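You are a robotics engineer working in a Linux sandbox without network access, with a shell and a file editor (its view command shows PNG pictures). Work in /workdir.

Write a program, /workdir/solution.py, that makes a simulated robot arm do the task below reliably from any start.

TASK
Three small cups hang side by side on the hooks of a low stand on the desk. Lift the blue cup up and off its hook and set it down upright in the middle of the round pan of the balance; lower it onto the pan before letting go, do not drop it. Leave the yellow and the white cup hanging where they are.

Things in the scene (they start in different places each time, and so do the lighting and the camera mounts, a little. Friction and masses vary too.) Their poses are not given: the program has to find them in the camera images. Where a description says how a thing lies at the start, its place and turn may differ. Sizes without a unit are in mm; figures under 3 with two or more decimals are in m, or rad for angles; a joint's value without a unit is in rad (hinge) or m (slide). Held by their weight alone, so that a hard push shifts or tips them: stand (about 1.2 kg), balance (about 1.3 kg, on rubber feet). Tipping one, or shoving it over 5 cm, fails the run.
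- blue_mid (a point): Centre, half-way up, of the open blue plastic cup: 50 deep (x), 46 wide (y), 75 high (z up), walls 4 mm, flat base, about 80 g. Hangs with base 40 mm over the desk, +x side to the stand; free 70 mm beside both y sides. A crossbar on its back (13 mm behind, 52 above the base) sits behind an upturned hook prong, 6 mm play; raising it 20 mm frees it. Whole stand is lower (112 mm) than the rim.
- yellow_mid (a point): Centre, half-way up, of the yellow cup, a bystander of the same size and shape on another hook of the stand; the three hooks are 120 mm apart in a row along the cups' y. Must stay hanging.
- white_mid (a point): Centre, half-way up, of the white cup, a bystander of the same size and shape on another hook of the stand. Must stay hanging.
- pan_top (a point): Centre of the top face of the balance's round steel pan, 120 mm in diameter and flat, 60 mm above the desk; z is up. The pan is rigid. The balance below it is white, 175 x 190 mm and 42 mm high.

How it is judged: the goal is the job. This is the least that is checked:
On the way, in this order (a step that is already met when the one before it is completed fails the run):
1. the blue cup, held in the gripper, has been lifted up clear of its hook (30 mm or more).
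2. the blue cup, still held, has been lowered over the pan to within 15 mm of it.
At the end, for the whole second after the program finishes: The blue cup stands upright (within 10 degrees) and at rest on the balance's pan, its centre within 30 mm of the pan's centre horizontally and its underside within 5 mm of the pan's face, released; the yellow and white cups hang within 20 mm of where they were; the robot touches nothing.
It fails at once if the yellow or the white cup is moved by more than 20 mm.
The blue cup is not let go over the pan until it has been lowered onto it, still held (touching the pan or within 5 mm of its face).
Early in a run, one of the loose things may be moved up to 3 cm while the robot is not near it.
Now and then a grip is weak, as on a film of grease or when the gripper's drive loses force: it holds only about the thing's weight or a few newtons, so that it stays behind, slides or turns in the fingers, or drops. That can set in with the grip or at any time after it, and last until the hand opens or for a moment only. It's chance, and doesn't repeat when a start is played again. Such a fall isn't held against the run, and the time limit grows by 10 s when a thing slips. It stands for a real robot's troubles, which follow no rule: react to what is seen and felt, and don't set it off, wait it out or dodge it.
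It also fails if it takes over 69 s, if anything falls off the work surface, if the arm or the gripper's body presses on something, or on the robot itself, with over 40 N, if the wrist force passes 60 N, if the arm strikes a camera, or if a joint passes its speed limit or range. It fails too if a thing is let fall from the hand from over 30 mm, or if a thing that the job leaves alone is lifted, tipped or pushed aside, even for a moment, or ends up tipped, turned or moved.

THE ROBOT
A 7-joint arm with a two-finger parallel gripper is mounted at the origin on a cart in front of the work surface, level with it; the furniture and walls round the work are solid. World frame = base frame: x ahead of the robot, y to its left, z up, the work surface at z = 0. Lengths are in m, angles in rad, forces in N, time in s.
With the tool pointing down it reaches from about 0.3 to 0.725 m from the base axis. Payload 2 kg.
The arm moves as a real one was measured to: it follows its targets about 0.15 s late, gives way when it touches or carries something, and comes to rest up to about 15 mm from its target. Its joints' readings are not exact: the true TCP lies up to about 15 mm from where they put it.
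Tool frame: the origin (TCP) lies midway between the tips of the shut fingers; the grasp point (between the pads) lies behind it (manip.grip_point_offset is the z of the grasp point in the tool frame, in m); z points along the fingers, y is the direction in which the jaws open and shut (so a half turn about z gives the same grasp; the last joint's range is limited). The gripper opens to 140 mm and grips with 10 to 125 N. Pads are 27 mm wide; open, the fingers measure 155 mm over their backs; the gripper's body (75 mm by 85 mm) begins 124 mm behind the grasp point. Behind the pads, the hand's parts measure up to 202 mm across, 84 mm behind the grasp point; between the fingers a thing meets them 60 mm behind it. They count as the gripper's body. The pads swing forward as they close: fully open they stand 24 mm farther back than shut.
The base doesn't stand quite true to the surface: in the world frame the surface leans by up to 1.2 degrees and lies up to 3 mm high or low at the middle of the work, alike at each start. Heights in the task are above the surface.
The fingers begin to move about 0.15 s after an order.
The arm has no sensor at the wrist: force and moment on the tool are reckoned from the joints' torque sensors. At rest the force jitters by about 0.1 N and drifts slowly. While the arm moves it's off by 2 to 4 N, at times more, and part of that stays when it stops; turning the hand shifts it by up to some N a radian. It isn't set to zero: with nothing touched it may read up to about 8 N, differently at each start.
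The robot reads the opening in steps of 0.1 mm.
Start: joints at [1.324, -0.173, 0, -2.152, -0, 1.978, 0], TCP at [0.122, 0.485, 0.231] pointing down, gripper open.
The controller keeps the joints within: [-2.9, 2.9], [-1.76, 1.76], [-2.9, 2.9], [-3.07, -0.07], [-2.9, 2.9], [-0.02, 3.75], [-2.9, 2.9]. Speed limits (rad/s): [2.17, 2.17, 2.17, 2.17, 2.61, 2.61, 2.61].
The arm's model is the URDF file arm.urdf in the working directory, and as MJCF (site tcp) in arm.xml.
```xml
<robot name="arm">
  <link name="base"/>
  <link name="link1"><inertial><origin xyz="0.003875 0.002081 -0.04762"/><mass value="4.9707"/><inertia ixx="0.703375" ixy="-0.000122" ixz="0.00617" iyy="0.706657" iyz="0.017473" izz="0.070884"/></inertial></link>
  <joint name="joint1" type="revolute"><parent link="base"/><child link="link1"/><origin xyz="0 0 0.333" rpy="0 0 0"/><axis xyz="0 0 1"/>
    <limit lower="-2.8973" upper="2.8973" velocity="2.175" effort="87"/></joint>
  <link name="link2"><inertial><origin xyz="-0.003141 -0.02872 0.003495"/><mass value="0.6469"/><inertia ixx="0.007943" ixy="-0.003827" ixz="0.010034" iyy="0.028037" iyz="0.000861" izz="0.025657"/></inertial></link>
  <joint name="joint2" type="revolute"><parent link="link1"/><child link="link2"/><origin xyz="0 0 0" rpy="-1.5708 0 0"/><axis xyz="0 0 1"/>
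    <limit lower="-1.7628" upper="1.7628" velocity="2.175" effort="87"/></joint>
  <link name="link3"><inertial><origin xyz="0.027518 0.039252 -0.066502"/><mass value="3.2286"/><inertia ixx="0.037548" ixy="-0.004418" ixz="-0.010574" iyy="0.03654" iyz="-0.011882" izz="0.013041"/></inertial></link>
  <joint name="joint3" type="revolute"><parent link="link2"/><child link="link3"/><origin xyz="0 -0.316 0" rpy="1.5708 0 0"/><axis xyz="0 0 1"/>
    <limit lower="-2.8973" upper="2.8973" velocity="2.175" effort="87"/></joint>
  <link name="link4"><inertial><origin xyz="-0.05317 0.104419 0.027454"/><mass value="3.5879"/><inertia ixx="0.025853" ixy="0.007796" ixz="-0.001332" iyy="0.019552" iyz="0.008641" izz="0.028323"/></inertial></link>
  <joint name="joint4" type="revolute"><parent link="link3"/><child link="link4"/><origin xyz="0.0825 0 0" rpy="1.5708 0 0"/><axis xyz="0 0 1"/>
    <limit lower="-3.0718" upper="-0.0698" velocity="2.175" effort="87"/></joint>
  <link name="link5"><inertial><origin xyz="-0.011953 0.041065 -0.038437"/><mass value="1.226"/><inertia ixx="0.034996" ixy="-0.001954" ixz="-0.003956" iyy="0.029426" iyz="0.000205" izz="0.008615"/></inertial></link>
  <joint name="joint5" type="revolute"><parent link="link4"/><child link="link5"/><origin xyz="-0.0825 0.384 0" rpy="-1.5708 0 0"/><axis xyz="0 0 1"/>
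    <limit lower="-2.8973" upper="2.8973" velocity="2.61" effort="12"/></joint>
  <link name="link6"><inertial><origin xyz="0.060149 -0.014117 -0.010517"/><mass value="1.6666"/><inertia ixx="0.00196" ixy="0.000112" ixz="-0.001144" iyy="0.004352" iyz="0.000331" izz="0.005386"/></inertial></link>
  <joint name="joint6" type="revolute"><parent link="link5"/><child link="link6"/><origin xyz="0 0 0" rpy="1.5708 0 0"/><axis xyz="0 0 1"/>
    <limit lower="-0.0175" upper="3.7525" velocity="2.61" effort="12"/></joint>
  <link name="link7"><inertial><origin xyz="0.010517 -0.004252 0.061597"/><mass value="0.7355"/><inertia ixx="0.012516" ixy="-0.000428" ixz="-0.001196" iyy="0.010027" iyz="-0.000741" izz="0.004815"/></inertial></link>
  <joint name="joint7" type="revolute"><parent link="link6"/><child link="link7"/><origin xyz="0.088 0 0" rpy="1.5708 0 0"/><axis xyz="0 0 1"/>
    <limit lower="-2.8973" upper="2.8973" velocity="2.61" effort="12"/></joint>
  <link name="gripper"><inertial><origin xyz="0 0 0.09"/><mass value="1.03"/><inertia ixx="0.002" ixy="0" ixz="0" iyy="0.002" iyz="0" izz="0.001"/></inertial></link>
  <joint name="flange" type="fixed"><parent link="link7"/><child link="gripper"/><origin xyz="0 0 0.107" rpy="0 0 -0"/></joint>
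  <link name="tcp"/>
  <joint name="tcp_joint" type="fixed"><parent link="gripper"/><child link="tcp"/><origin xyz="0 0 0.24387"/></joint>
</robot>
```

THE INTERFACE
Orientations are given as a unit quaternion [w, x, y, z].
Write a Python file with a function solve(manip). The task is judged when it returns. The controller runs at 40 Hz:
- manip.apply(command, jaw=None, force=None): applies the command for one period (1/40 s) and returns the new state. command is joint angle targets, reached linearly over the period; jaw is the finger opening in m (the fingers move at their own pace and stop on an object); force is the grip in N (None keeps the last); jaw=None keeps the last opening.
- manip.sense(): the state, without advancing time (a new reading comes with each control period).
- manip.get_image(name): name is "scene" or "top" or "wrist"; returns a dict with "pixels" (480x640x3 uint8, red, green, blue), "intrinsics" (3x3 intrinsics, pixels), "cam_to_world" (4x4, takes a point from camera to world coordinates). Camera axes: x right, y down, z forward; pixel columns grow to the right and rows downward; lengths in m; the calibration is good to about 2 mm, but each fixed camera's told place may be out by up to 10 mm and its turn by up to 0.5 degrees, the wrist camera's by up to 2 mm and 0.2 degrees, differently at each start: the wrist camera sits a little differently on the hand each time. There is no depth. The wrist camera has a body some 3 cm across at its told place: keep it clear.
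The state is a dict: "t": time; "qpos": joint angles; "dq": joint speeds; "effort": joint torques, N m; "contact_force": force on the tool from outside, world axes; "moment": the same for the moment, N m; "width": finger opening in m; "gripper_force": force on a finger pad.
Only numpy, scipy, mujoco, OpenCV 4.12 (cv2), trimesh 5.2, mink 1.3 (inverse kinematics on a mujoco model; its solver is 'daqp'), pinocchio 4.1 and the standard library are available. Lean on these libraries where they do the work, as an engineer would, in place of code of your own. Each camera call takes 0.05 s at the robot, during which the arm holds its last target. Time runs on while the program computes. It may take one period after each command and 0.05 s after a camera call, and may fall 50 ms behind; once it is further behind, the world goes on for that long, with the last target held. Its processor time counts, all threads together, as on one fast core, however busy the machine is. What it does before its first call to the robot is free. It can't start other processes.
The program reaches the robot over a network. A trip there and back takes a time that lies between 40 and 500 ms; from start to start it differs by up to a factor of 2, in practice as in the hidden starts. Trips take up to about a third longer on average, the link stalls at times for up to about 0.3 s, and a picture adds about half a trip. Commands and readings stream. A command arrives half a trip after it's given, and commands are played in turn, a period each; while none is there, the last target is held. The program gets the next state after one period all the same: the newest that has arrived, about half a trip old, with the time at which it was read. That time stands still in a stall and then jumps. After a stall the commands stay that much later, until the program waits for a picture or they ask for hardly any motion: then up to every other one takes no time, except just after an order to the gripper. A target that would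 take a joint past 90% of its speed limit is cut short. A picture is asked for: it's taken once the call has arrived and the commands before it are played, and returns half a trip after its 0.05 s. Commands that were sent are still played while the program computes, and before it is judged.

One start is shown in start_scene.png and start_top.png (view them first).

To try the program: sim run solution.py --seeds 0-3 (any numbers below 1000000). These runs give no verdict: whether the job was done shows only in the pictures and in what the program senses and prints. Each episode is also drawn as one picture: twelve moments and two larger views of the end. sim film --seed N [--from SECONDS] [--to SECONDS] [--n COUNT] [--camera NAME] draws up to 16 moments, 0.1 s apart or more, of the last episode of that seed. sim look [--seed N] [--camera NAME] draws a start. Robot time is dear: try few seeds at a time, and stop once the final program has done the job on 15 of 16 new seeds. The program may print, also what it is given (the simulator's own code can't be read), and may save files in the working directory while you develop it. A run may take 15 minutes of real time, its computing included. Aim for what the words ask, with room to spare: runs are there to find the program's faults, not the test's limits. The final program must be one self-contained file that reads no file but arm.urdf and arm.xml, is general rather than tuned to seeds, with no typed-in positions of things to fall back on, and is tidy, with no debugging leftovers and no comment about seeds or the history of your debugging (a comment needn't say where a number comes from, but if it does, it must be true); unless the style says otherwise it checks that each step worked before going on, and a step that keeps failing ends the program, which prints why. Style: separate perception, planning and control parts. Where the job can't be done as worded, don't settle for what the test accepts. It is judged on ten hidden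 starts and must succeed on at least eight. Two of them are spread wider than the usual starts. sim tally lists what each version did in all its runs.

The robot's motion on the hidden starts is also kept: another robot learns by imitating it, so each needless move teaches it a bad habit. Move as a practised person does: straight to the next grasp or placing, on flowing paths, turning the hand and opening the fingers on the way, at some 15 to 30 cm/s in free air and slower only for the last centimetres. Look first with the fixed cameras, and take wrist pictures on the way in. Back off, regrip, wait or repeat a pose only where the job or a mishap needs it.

View /workdir/start_scene.png

View /workdir/start_top.png

```bash
cd /workdir; ls -la; cat arm.xml; sim --help; nproc; python -V
```

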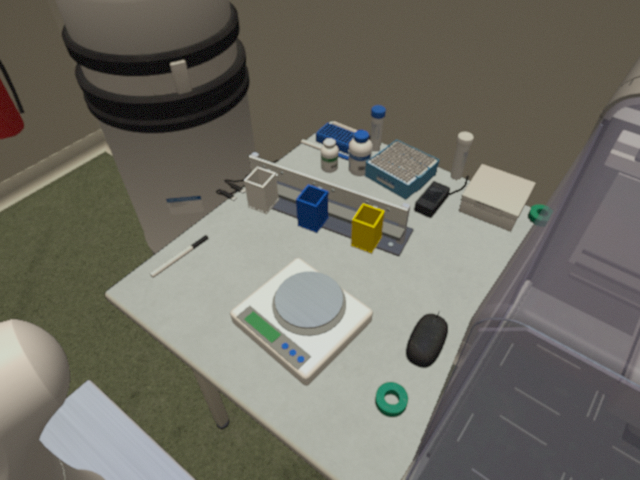

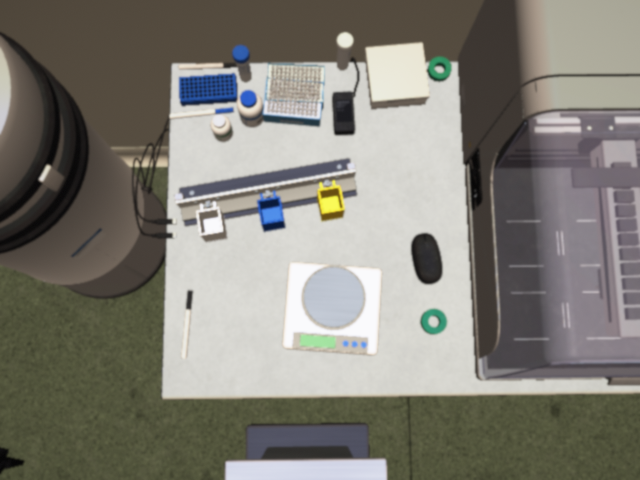

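```text
total 740
drwxr-xr-x  3 agent agent   4096 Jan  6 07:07 .
drwxr-xr-x 23 root  root    4096 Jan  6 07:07 ..
-rw-r--r--  1 agent agent   3564 Jan  1  1970 arm.urdf
-rw-r--r--  1 agent agent   2537 Jan  1  1970 arm.xml
drwxr-xr-x  2 agent agent   4096 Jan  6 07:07 pics
-rw-r--r--  1 agent agent 429258 Jan  1  1970 start_scene.png
-rw-r--r--  1 agent agent 303930 Jan  1  1970 start_top.png
<mujoco model="arm">
  <compiler angle="radian" eulerseq="XYZ"/>
  <worldbody>
    <body name="link1" pos="0 0 0.333" euler="0 0 0">
      <joint name="joint1" axis="0 0 1" range="-2.8973 2.8973" armature="0.135"/>
      <inertial pos="0.003875 0.002081 -0.04762" mass="4.9707" fullinertia="0.703375 0.706657 0.070884 -0.000122 0.00617 0.017473"/>
      <body name="link2" pos="0 0 0" euler="-1.5708 0 0">
        <joint name="joint2" axis="0 0 1" range="-1.7628 1.7628" armature="0.271"/>
        <inertial pos="-0.003141 -0.02872 0.003495" mass="0.6469" fullinertia="0.007943 0.028037 0.025657 -0.003827 0.010034 0.000861"/>
        <body name="link3" pos="0 -0.316 0" euler="1.5708 0 0">
          <joint name="joint3" axis="0 0 1" range="-2.8973 2.8973" armature="0.0984"/>
          <inertial pos="0.027518 0.039252 -0.066502" mass="3.2286" fullinertia="0.037548 0.03654 0.013041 -0.004418 -0.010574 -0.011882"/>
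          <body name="link4" pos="0.0825 0 0" euler="1.5708 0 0">
            <joint name="joint4" axis="0 0 1" range="-3.0718 -0.0698" armature="0.0771"/>
            <inertial pos="-0.05317 0.104419 0.027454" mass="3.5879" fullinertia="0.025853 0.019552 0.028323 0.007796 -0.001332 0.008641"/>
            <body name="link5" pos="-0.0825 0.384 0" euler="-1.5708 0 0">
              <joint name="joint5" axis="0 0 1" range="-2.8973 2.8973" armature="0.0378"/>
              <inertial pos="-0.011953 0.041065 -0.038437" mass="1.226" fullinertia="0.034996 0.029426 0.008615 -0.001954 -0.003956 0.000205"/>
              <body name="link6" pos="0 0 0" euler="1.5708 0 0">
                <joint name="joint6" axis="0 0 1" range="-0.0175 3.7525" armature="0.0402"/>
                <inertial pos="0.060149 -0.014117 -0.010517" mass="1.6666" fullinertia="0.00196 0.004352 0.005386 0.000112 -0.001144 0.000331"/>
                <body name="link7" pos="0.088 0 0" euler="1.5708 0 0">
                  <joint name="joint7" axis="0 0 1" range="-2.8973 2.8973" armature="0.0228"/>
                  <inertial pos="0.010517 -0.004252 0.061597" mass="0.7355" fullinertia="0.012516 0.010027 0.004815 -0.000428 -0.001196 -0.000741"/>
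                  <body name="gripper" pos="0 0 0.107" euler="0 0 -0">
                    <inertial pos="0 0 0.090" mass="1.03" diaginertia="0.002 0.002 0.001"/>
                    <site name="tcp" pos="0 0 0.24387"/>
                  </body>
                </body>
              </body>
            </body>
          </body>
        </body>
      </body>
    </body>
  </worldbody>
</mujoco>usage: sim [-h] {run,look,film,tally} ...

positional arguments:
  {run,look,film,tally}

options:
  -h, --help            show this help message and exit
4
Python 3.13.15
```

```bash
cd /workdir; for c in run look film tally; do sim $c --help; done; for s in 0 1 2; do sim look --seed $s; done; ls pics
```

```text
usage: sim run [-h] [--seeds SEEDS] [--film] program

positional arguments:
  program

options:
  -h, --help     show this help message and exit
  --seeds SEEDS
  --film
usage: sim look [-h] [--seed SEED] [--camera CAMERA]

options:
  -h, --help       show this help message and exit
  --seed SEED
  --camera CAMERA
usage: sim film [-h] [--seed SEED] [--from START] [--to STOP] [--n N]
                [--camera CAMERA]

options:
  -h, --help       show this help message and exit
  --seed SEED
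  --from START
  --to STOP
  --n N
  --camera CAMERA
usage: sim tally [-h] [program]

positional arguments:
  program

options:
  -h, --help  show this help message and exit
picture: /workdir/pics/look_1.png
picture: /workdir/pics/look_2.png
picture: /workdir/pics/look_3.png
look_1.png
look_2.png
look_3.png
```

View /workdir/pics/look_1.png

View /workdir/pics/look_2.png

View /workdir/pics/look_3.png

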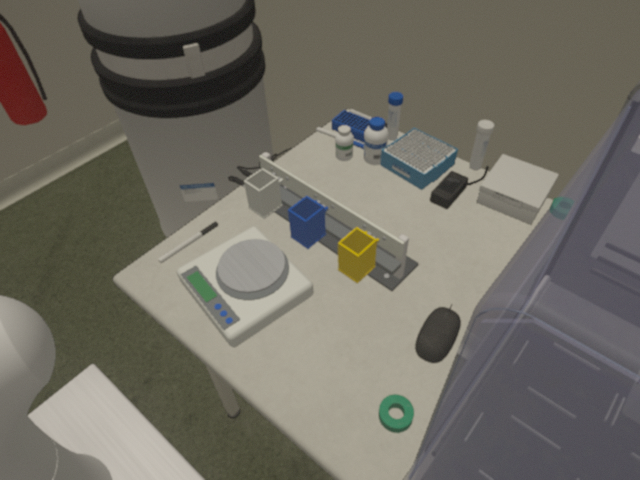

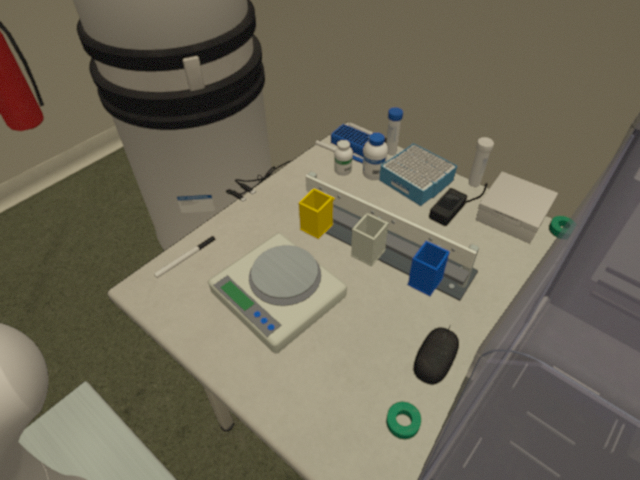

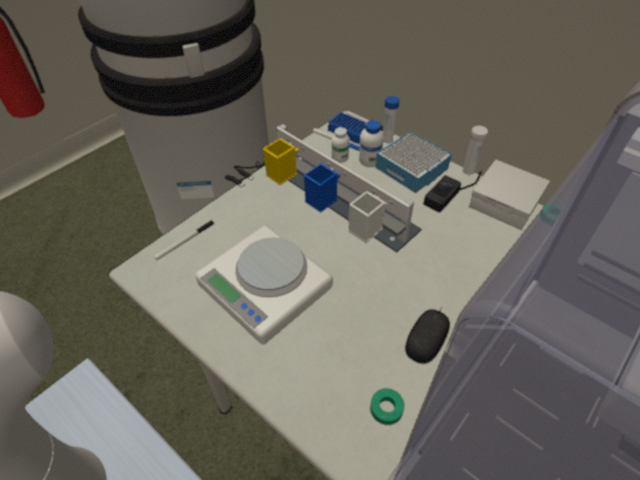

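```bash
cd /workdir; mkdir -p data; cat > probe.py <<'E'
import numpy as np, pickle, mujoco, time
def solve(manip):
    m=mujoco.MjModel.from_xml_path('arm.xml'); d=mujoco.MjData(m)
    s=manip.sense(); print(s, manip.grip_point_offset, [a for a in dir(manip) if not a.startswith('_')])
    out={}
    for n in ('top','scene','wrist'):
        out[n]=manip.get_image(n); print(n,manip.sense()['t'],out[n].keys(),out[n]['intrinsics'],out[n]['cam_to_world'])
    d.qpos[:]=s['qpos']; mujoco.mj_kinematics(m,d)
    T=np.eye(4);T[:3,:3]=d.site_xmat[0].reshape(3,3);T[:3,3]=d.site_xpos[0]
    print(T, np.linalg.inv(T)@out['wrist']['cam_to_world'])
    pickle.dump(out,open('data/p_%d.pkl'%time.time(),'wb'))
E
sim run probe.py --seeds 0; for s in 3 4 5 6 7 8; do sim look --seed $s --camera top; done; ls data pics
```

```text
seed 0: ran (2.25 s)
  peaks (forces smoothed over 0.04 s; joint_speed as a share of its limit): {'wrist_N': 0.03, 'joint_speed': 0.0}
  printed:
    {'t': 0.0, 'qpos': array([ 1.32398240e+00, -1.70885490e-01,  3.34832209e-05, -2.15159237e+00,
           -2.07708733e-07,  1.97844898e+00,  3.30260581e-05]), 'dq': array([-3.17655559e-03, -1.79140155e-03, -2.42784115e-03,  3.55664309e-04,
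            1.97645997e-03,  4.60654805e-03,  6.60538782e-05]), 'effort': array([  1.10367949, -27.85559579,   0.91280451,  24.78894894,
             1.10626824,   2.26923436,  -0.18782453]), 'contact_force': array([ 2.1659029 ,  1.80059286, -2.86530175]), 'moment': array([ 0.23754561, -0.50257563, -0.13748967]), 'gripper_force': 0.0, 'width': 0.14003900000000002} -0.0188 ['Unreachable', 'apply', 'get_image', 'grip_point_offset', 'sense']
    top 0.2167 dict_keys(['pixels', 'intrinsics', 'cam_to_world']) [[685.54185363   0.         318.252084  ]
     [  0.         685.54185363 241.14949286]
     [  0.           0.           1.        ]] [[-2.50868297e-04 -9.83362169e-01  1.81655666e-01  3.25271754e-01]
     [-9.99999665e-01  3.88325705e-04  7.21125843e-04 -4.22124738e-03]
     [-7.79669438e-04 -1.81655424e-01 -9.83361937e-01  1.40197536e+00]
     [ 0.00000000e+00  0.00000000e+00  0.00000000e+00  1.00000000e+00]]
    scene 0.5417 dict_keys(['pixels', 'intrinsics', 'cam_to_world']) [[483.78779      0.         329.91048262]
     [  0.         483.78779    239.11584341]
     [  0.           0.           1.        ]] [[ 0.63605931 -0.58195552  0.50671128  0.10977856]
     [-0.77125446 -0.45870343  0.44131363 -0.40392845]
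     [-0.0243947  -0.67150498 -0.74059838  0.72800989]
     [ 0.          0.          0.          1.        ]]
    wrist 0.8667 dict_keys(['pixels', 'intrinsics', 'cam_to_world']) [[395.86061724   0.         326.17635054]
     [  0.         395.86061724 240.09977973]
     [  0.           0.           1.        ]] [[-9.69518867e-01  2.38550517e-01  5.59179465e-02  9.11279938e-02]
     [ 2.45016664e-01  9.43952504e-01  2.21179803e-01  4.13415372e-01]
     [-2.13292508e-05  2.28138821e-01 -9.73628614e-01  4.52718604e-01]
     [ 0.00000000e+00  0.00000000e+00  0.00000000e+00  1.00000000e+00]]
    [[ 2.44313803e-01  9.69696066e-01 -5.52877687e-04  1.22097727e-01]
     [ 9.69693595e-01 -2.44314429e-01 -2.18915840e-03  4.84692973e-01]
     [-2.25789428e-03 -1.28033708e-06 -9.99997451e-01  2.29989992e-01]
     [ 0.00000000e+00  0.00000000e+00  0.00000000e+00  1.00000000e+00]] [[ 7.24295658e-04  9.73110767e-01  2.30336515e-01 -7.71866640e-02]
     [-9.99999737e-01  6.99988948e-04  1.87242068e-04 -1.26173669e-02]
     [ 2.09742580e-05 -2.30336590e-01  9.73111019e-01 -2.22554884e-01]
     [ 0.00000000e+00  0.00000000e+00  0.00000000e+00  1.00000000e+00]]
1 run
picture: /workdir/pics/look_4.png
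picture: /workdir/pics/look_5.png
picture: /workdir/pics/look_6.png
picture: /workdir/pics/look_7.png
picture: /workdir/pics/look_8.png
picture: /workdir/pics/look_9.png
data:
p_1799219322.pkl

pics:
look_1.png
look_2.png
look_3.png
look_4.png
look_5.png
look_6.png
look_7.png
look_8.png
look_9.png
```

```bash
cd /workdir; python -c "
import cv2,numpy as np,pickle,glob
a=[cv2.imread('pics/look_%d.png'%i) for i in range(4,10)]
cv2.imwrite('m.png',np.vstack([np.hstack(a[:3]),np.hstack(a[3:])]))
o=pickle.load(open(glob.glob('data/p_*')[0],'rb'))
cv2.imwrite('w.png',np.hstack([o[k]['pixels'][...,::-1] for k in ('top','wrist')]))
"
```

View /workdir/m.png

View /workdir/w.png

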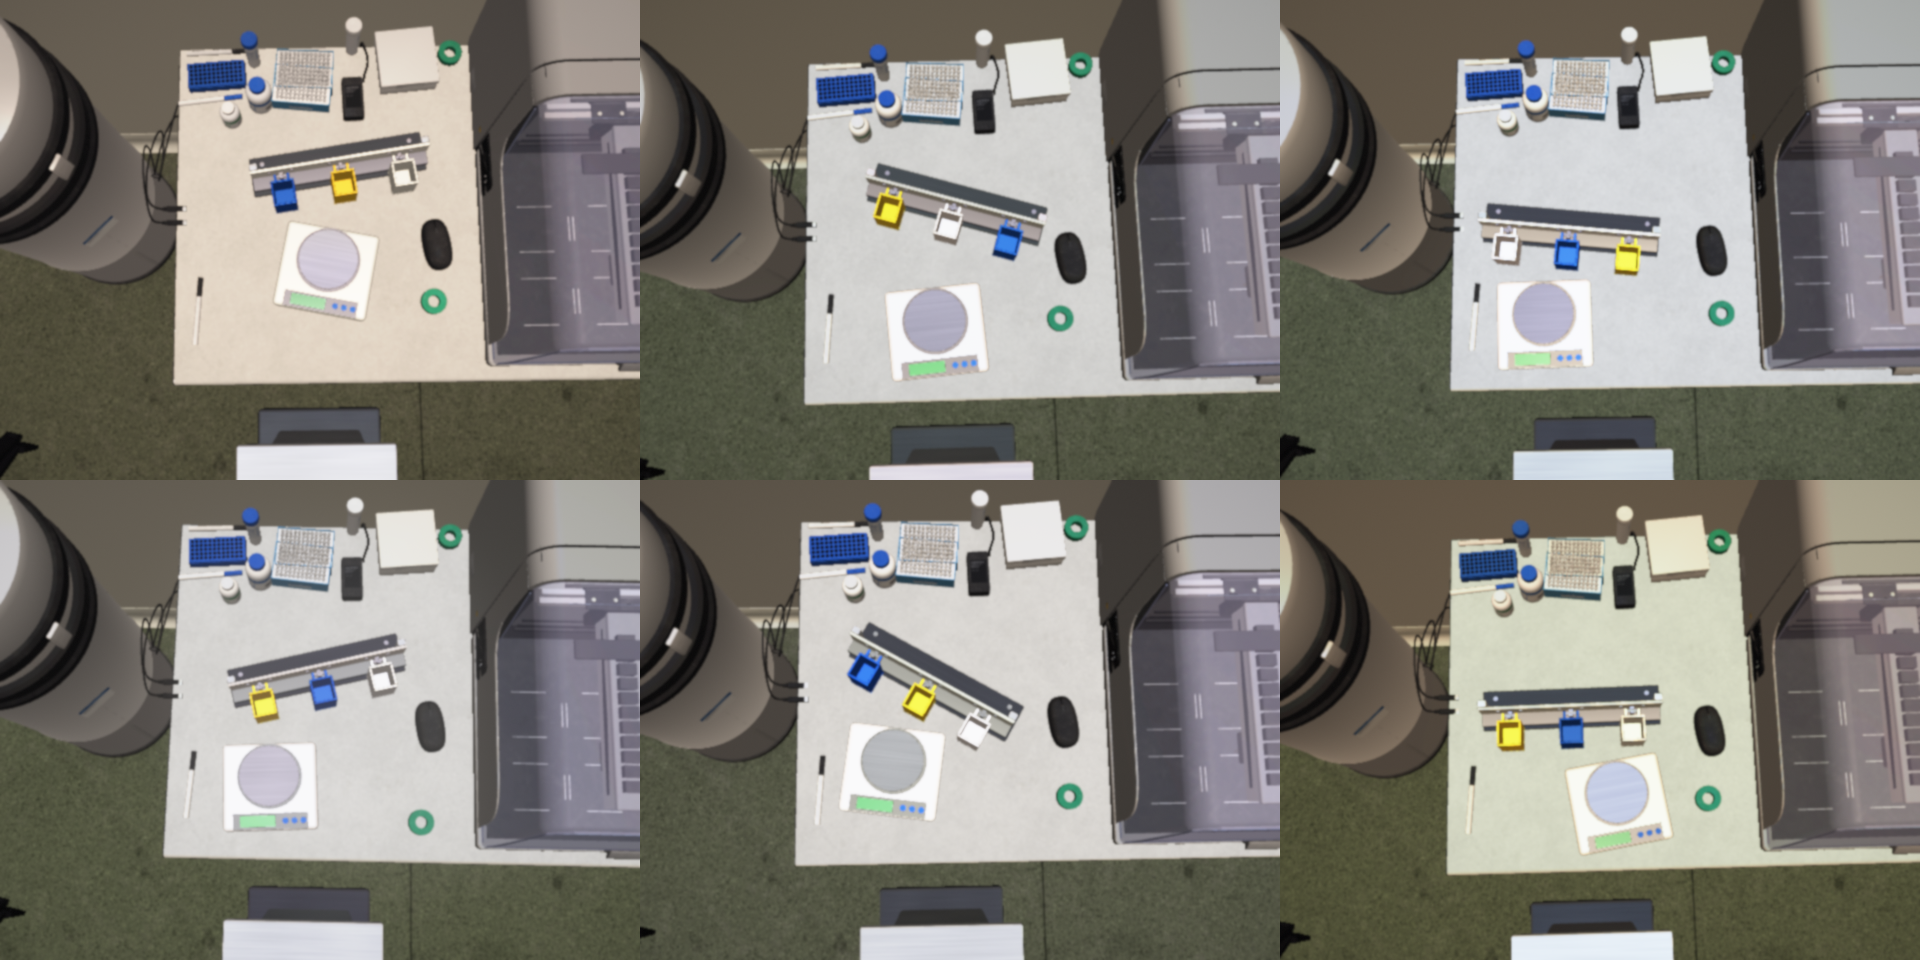

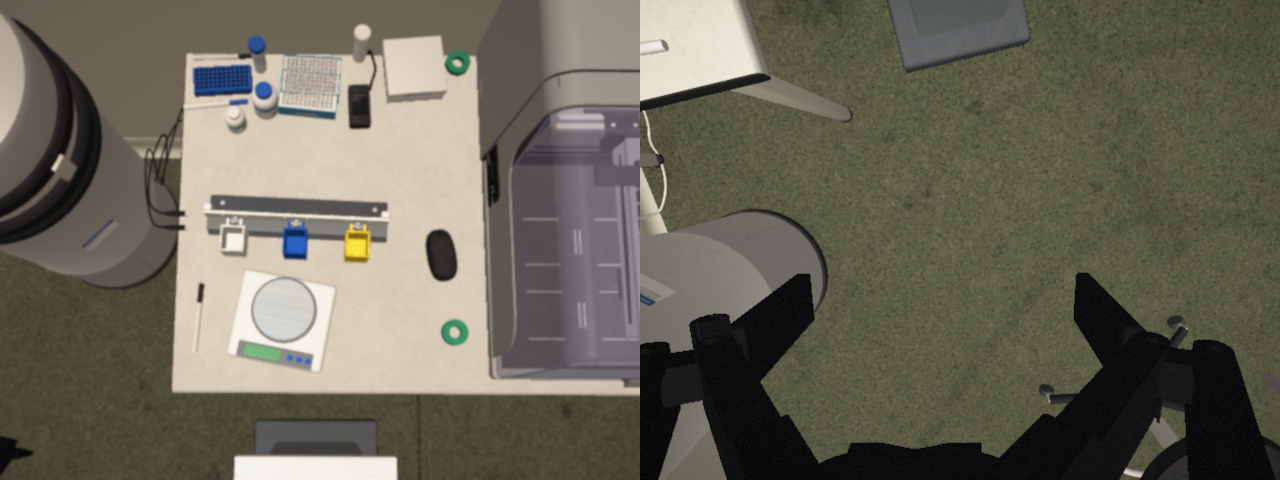

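```bash
cd /workdir; cat > rec.py <<'E'
import pickle, time, numpy as np
class Rec:
    def __init__(s,m): s.m=m; s.log=[]; s.imgs=[]; s.grip_point_offset=m.grip_point_offset
    def sense(s): return s.m.sense()
    def apply(s,c,jaw=None,force=None):
        r=s.m.apply(c,jaw=jaw,force=force); s.log.append((np.array(c),jaw,dict(r))); return r
    def get_image(s,n):
        r=s.m.get_image(n); s.imgs.append((n,dict(r),dict(s.m.sense()),len(s.log))); return r
    def save(s,tag):
        f='data/%s_%d.pkl'%(tag,time.time()*10); pickle.dump((s.log,s.imgs),open(f,'wb')); print('saved',f)
E
cat > probe.py <<'E'
import numpy as np, pickle, mujoco, time, mink, cv2
exec(open('rec.py').read())
m=mujoco.MjModel.from_xml_path('arm.xml')
cfg=mink.Configuration(m); ft=mink.FrameTask('tcp','site',1,1,lm_damping=1e-4); pt=mink.PostureTask(m,1e-2)
def ik(p,yaw,q):
    c,s=np.cos(yaw),np.sin(yaw); R=np.array([[c,s,0],[s,-c,0],[0,0,-1.]])
    cfg.update(q); ft.set_target(mink.SE3.from_rotation_and_translation(mink.SO3.from_matrix(R),np.array(p))); 
    for i in range(3):
        qq=cfg.q.copy(); qq[2]=0; pt.set_target(qq)
        cfg.integrate_inplace(mink.solve_ik(cfg,[ft,pt],1,'daqp',1e-8),1)
    return cfg.q.copy()
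def solve(mp):
    manip=Rec(mp)
    top=manip.get_image('top'); manip.get_image('scene')
    def bp(u,v,z):
        T=top['cam_to_world']; d=T[:3,:3]@np.linalg.solve(top['intrinsics'],[u,v,1]); return T[:3,3]+d*(z-T[2,3])/d[2]
    cup=bp(295,243,.115); pan=bp(284,309,.06); print(cup,pan)
    st={'q':manip.sense()['qpos'].copy(),'x':np.array([.122,.4847,.23,1.324])}
    def go(x,T,jaw=None,hold=20):
        x=np.array(x); n=int(T*40)
        for i in range(1,n+1):
            u=i/n; u=u**3*(10-15*u+6*u*u); y=st['x']+(x-st['x'])*u
            st['q']=ik(y[:3],y[3],st['q']); manip.apply(st['q'],jaw=jaw)
        st['x']=x
        for i in range(hold): manip.apply(st['q'])
        manip.get_image('wrist')
    go([cup[0]-.03,cup[1],.22,0],2.8,.09,30)
    go([cup[0],cup[1],.16,0],1.0)
    go([cup[0]+.005,cup[1],.16,0],.5)
    go([cup[0],cup[1]+.005,.16,0],.5)
    go([cup[0],cup[1],.14,0],1.0,.046)
    manip.get_image('top');manip.get_image('scene')
    go([pan[0],pan[1],.14,0],1.5)
    go([pan[0],pan[1],.09,0],1.0,0.0)
    f0=manip.sense()['contact_force'][2]
    x=st['x']
    for i in range(120):
        x[2]-=.0005; st['q']=ik(x[:3],x[3],st['q']); s=manip.apply(st['q'])
        if s['contact_force'][2]-f0>10: break
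    go(x.copy(),.1)
    go([pan[0],pan[1],.2,0],1.0,.09)
    manip.save('probe')
E
sim run probe.py --seeds 0
```

```text
seed 0: ran (21.22 s)
  peaks (forces smoothed over 0.04 s; joint_speed as a share of its limit): {'wrist_N': 11.12, 'joint_speed': 0.44}
  printed:
    [0.55944037 0.04109247 0.115     ] [0.4383086  0.06375934 0.06      ]
    saved data/probe_17992194195.pkl
seed 0 drawn, picture: /workdir/pics/film_2_0.png
1 run
```

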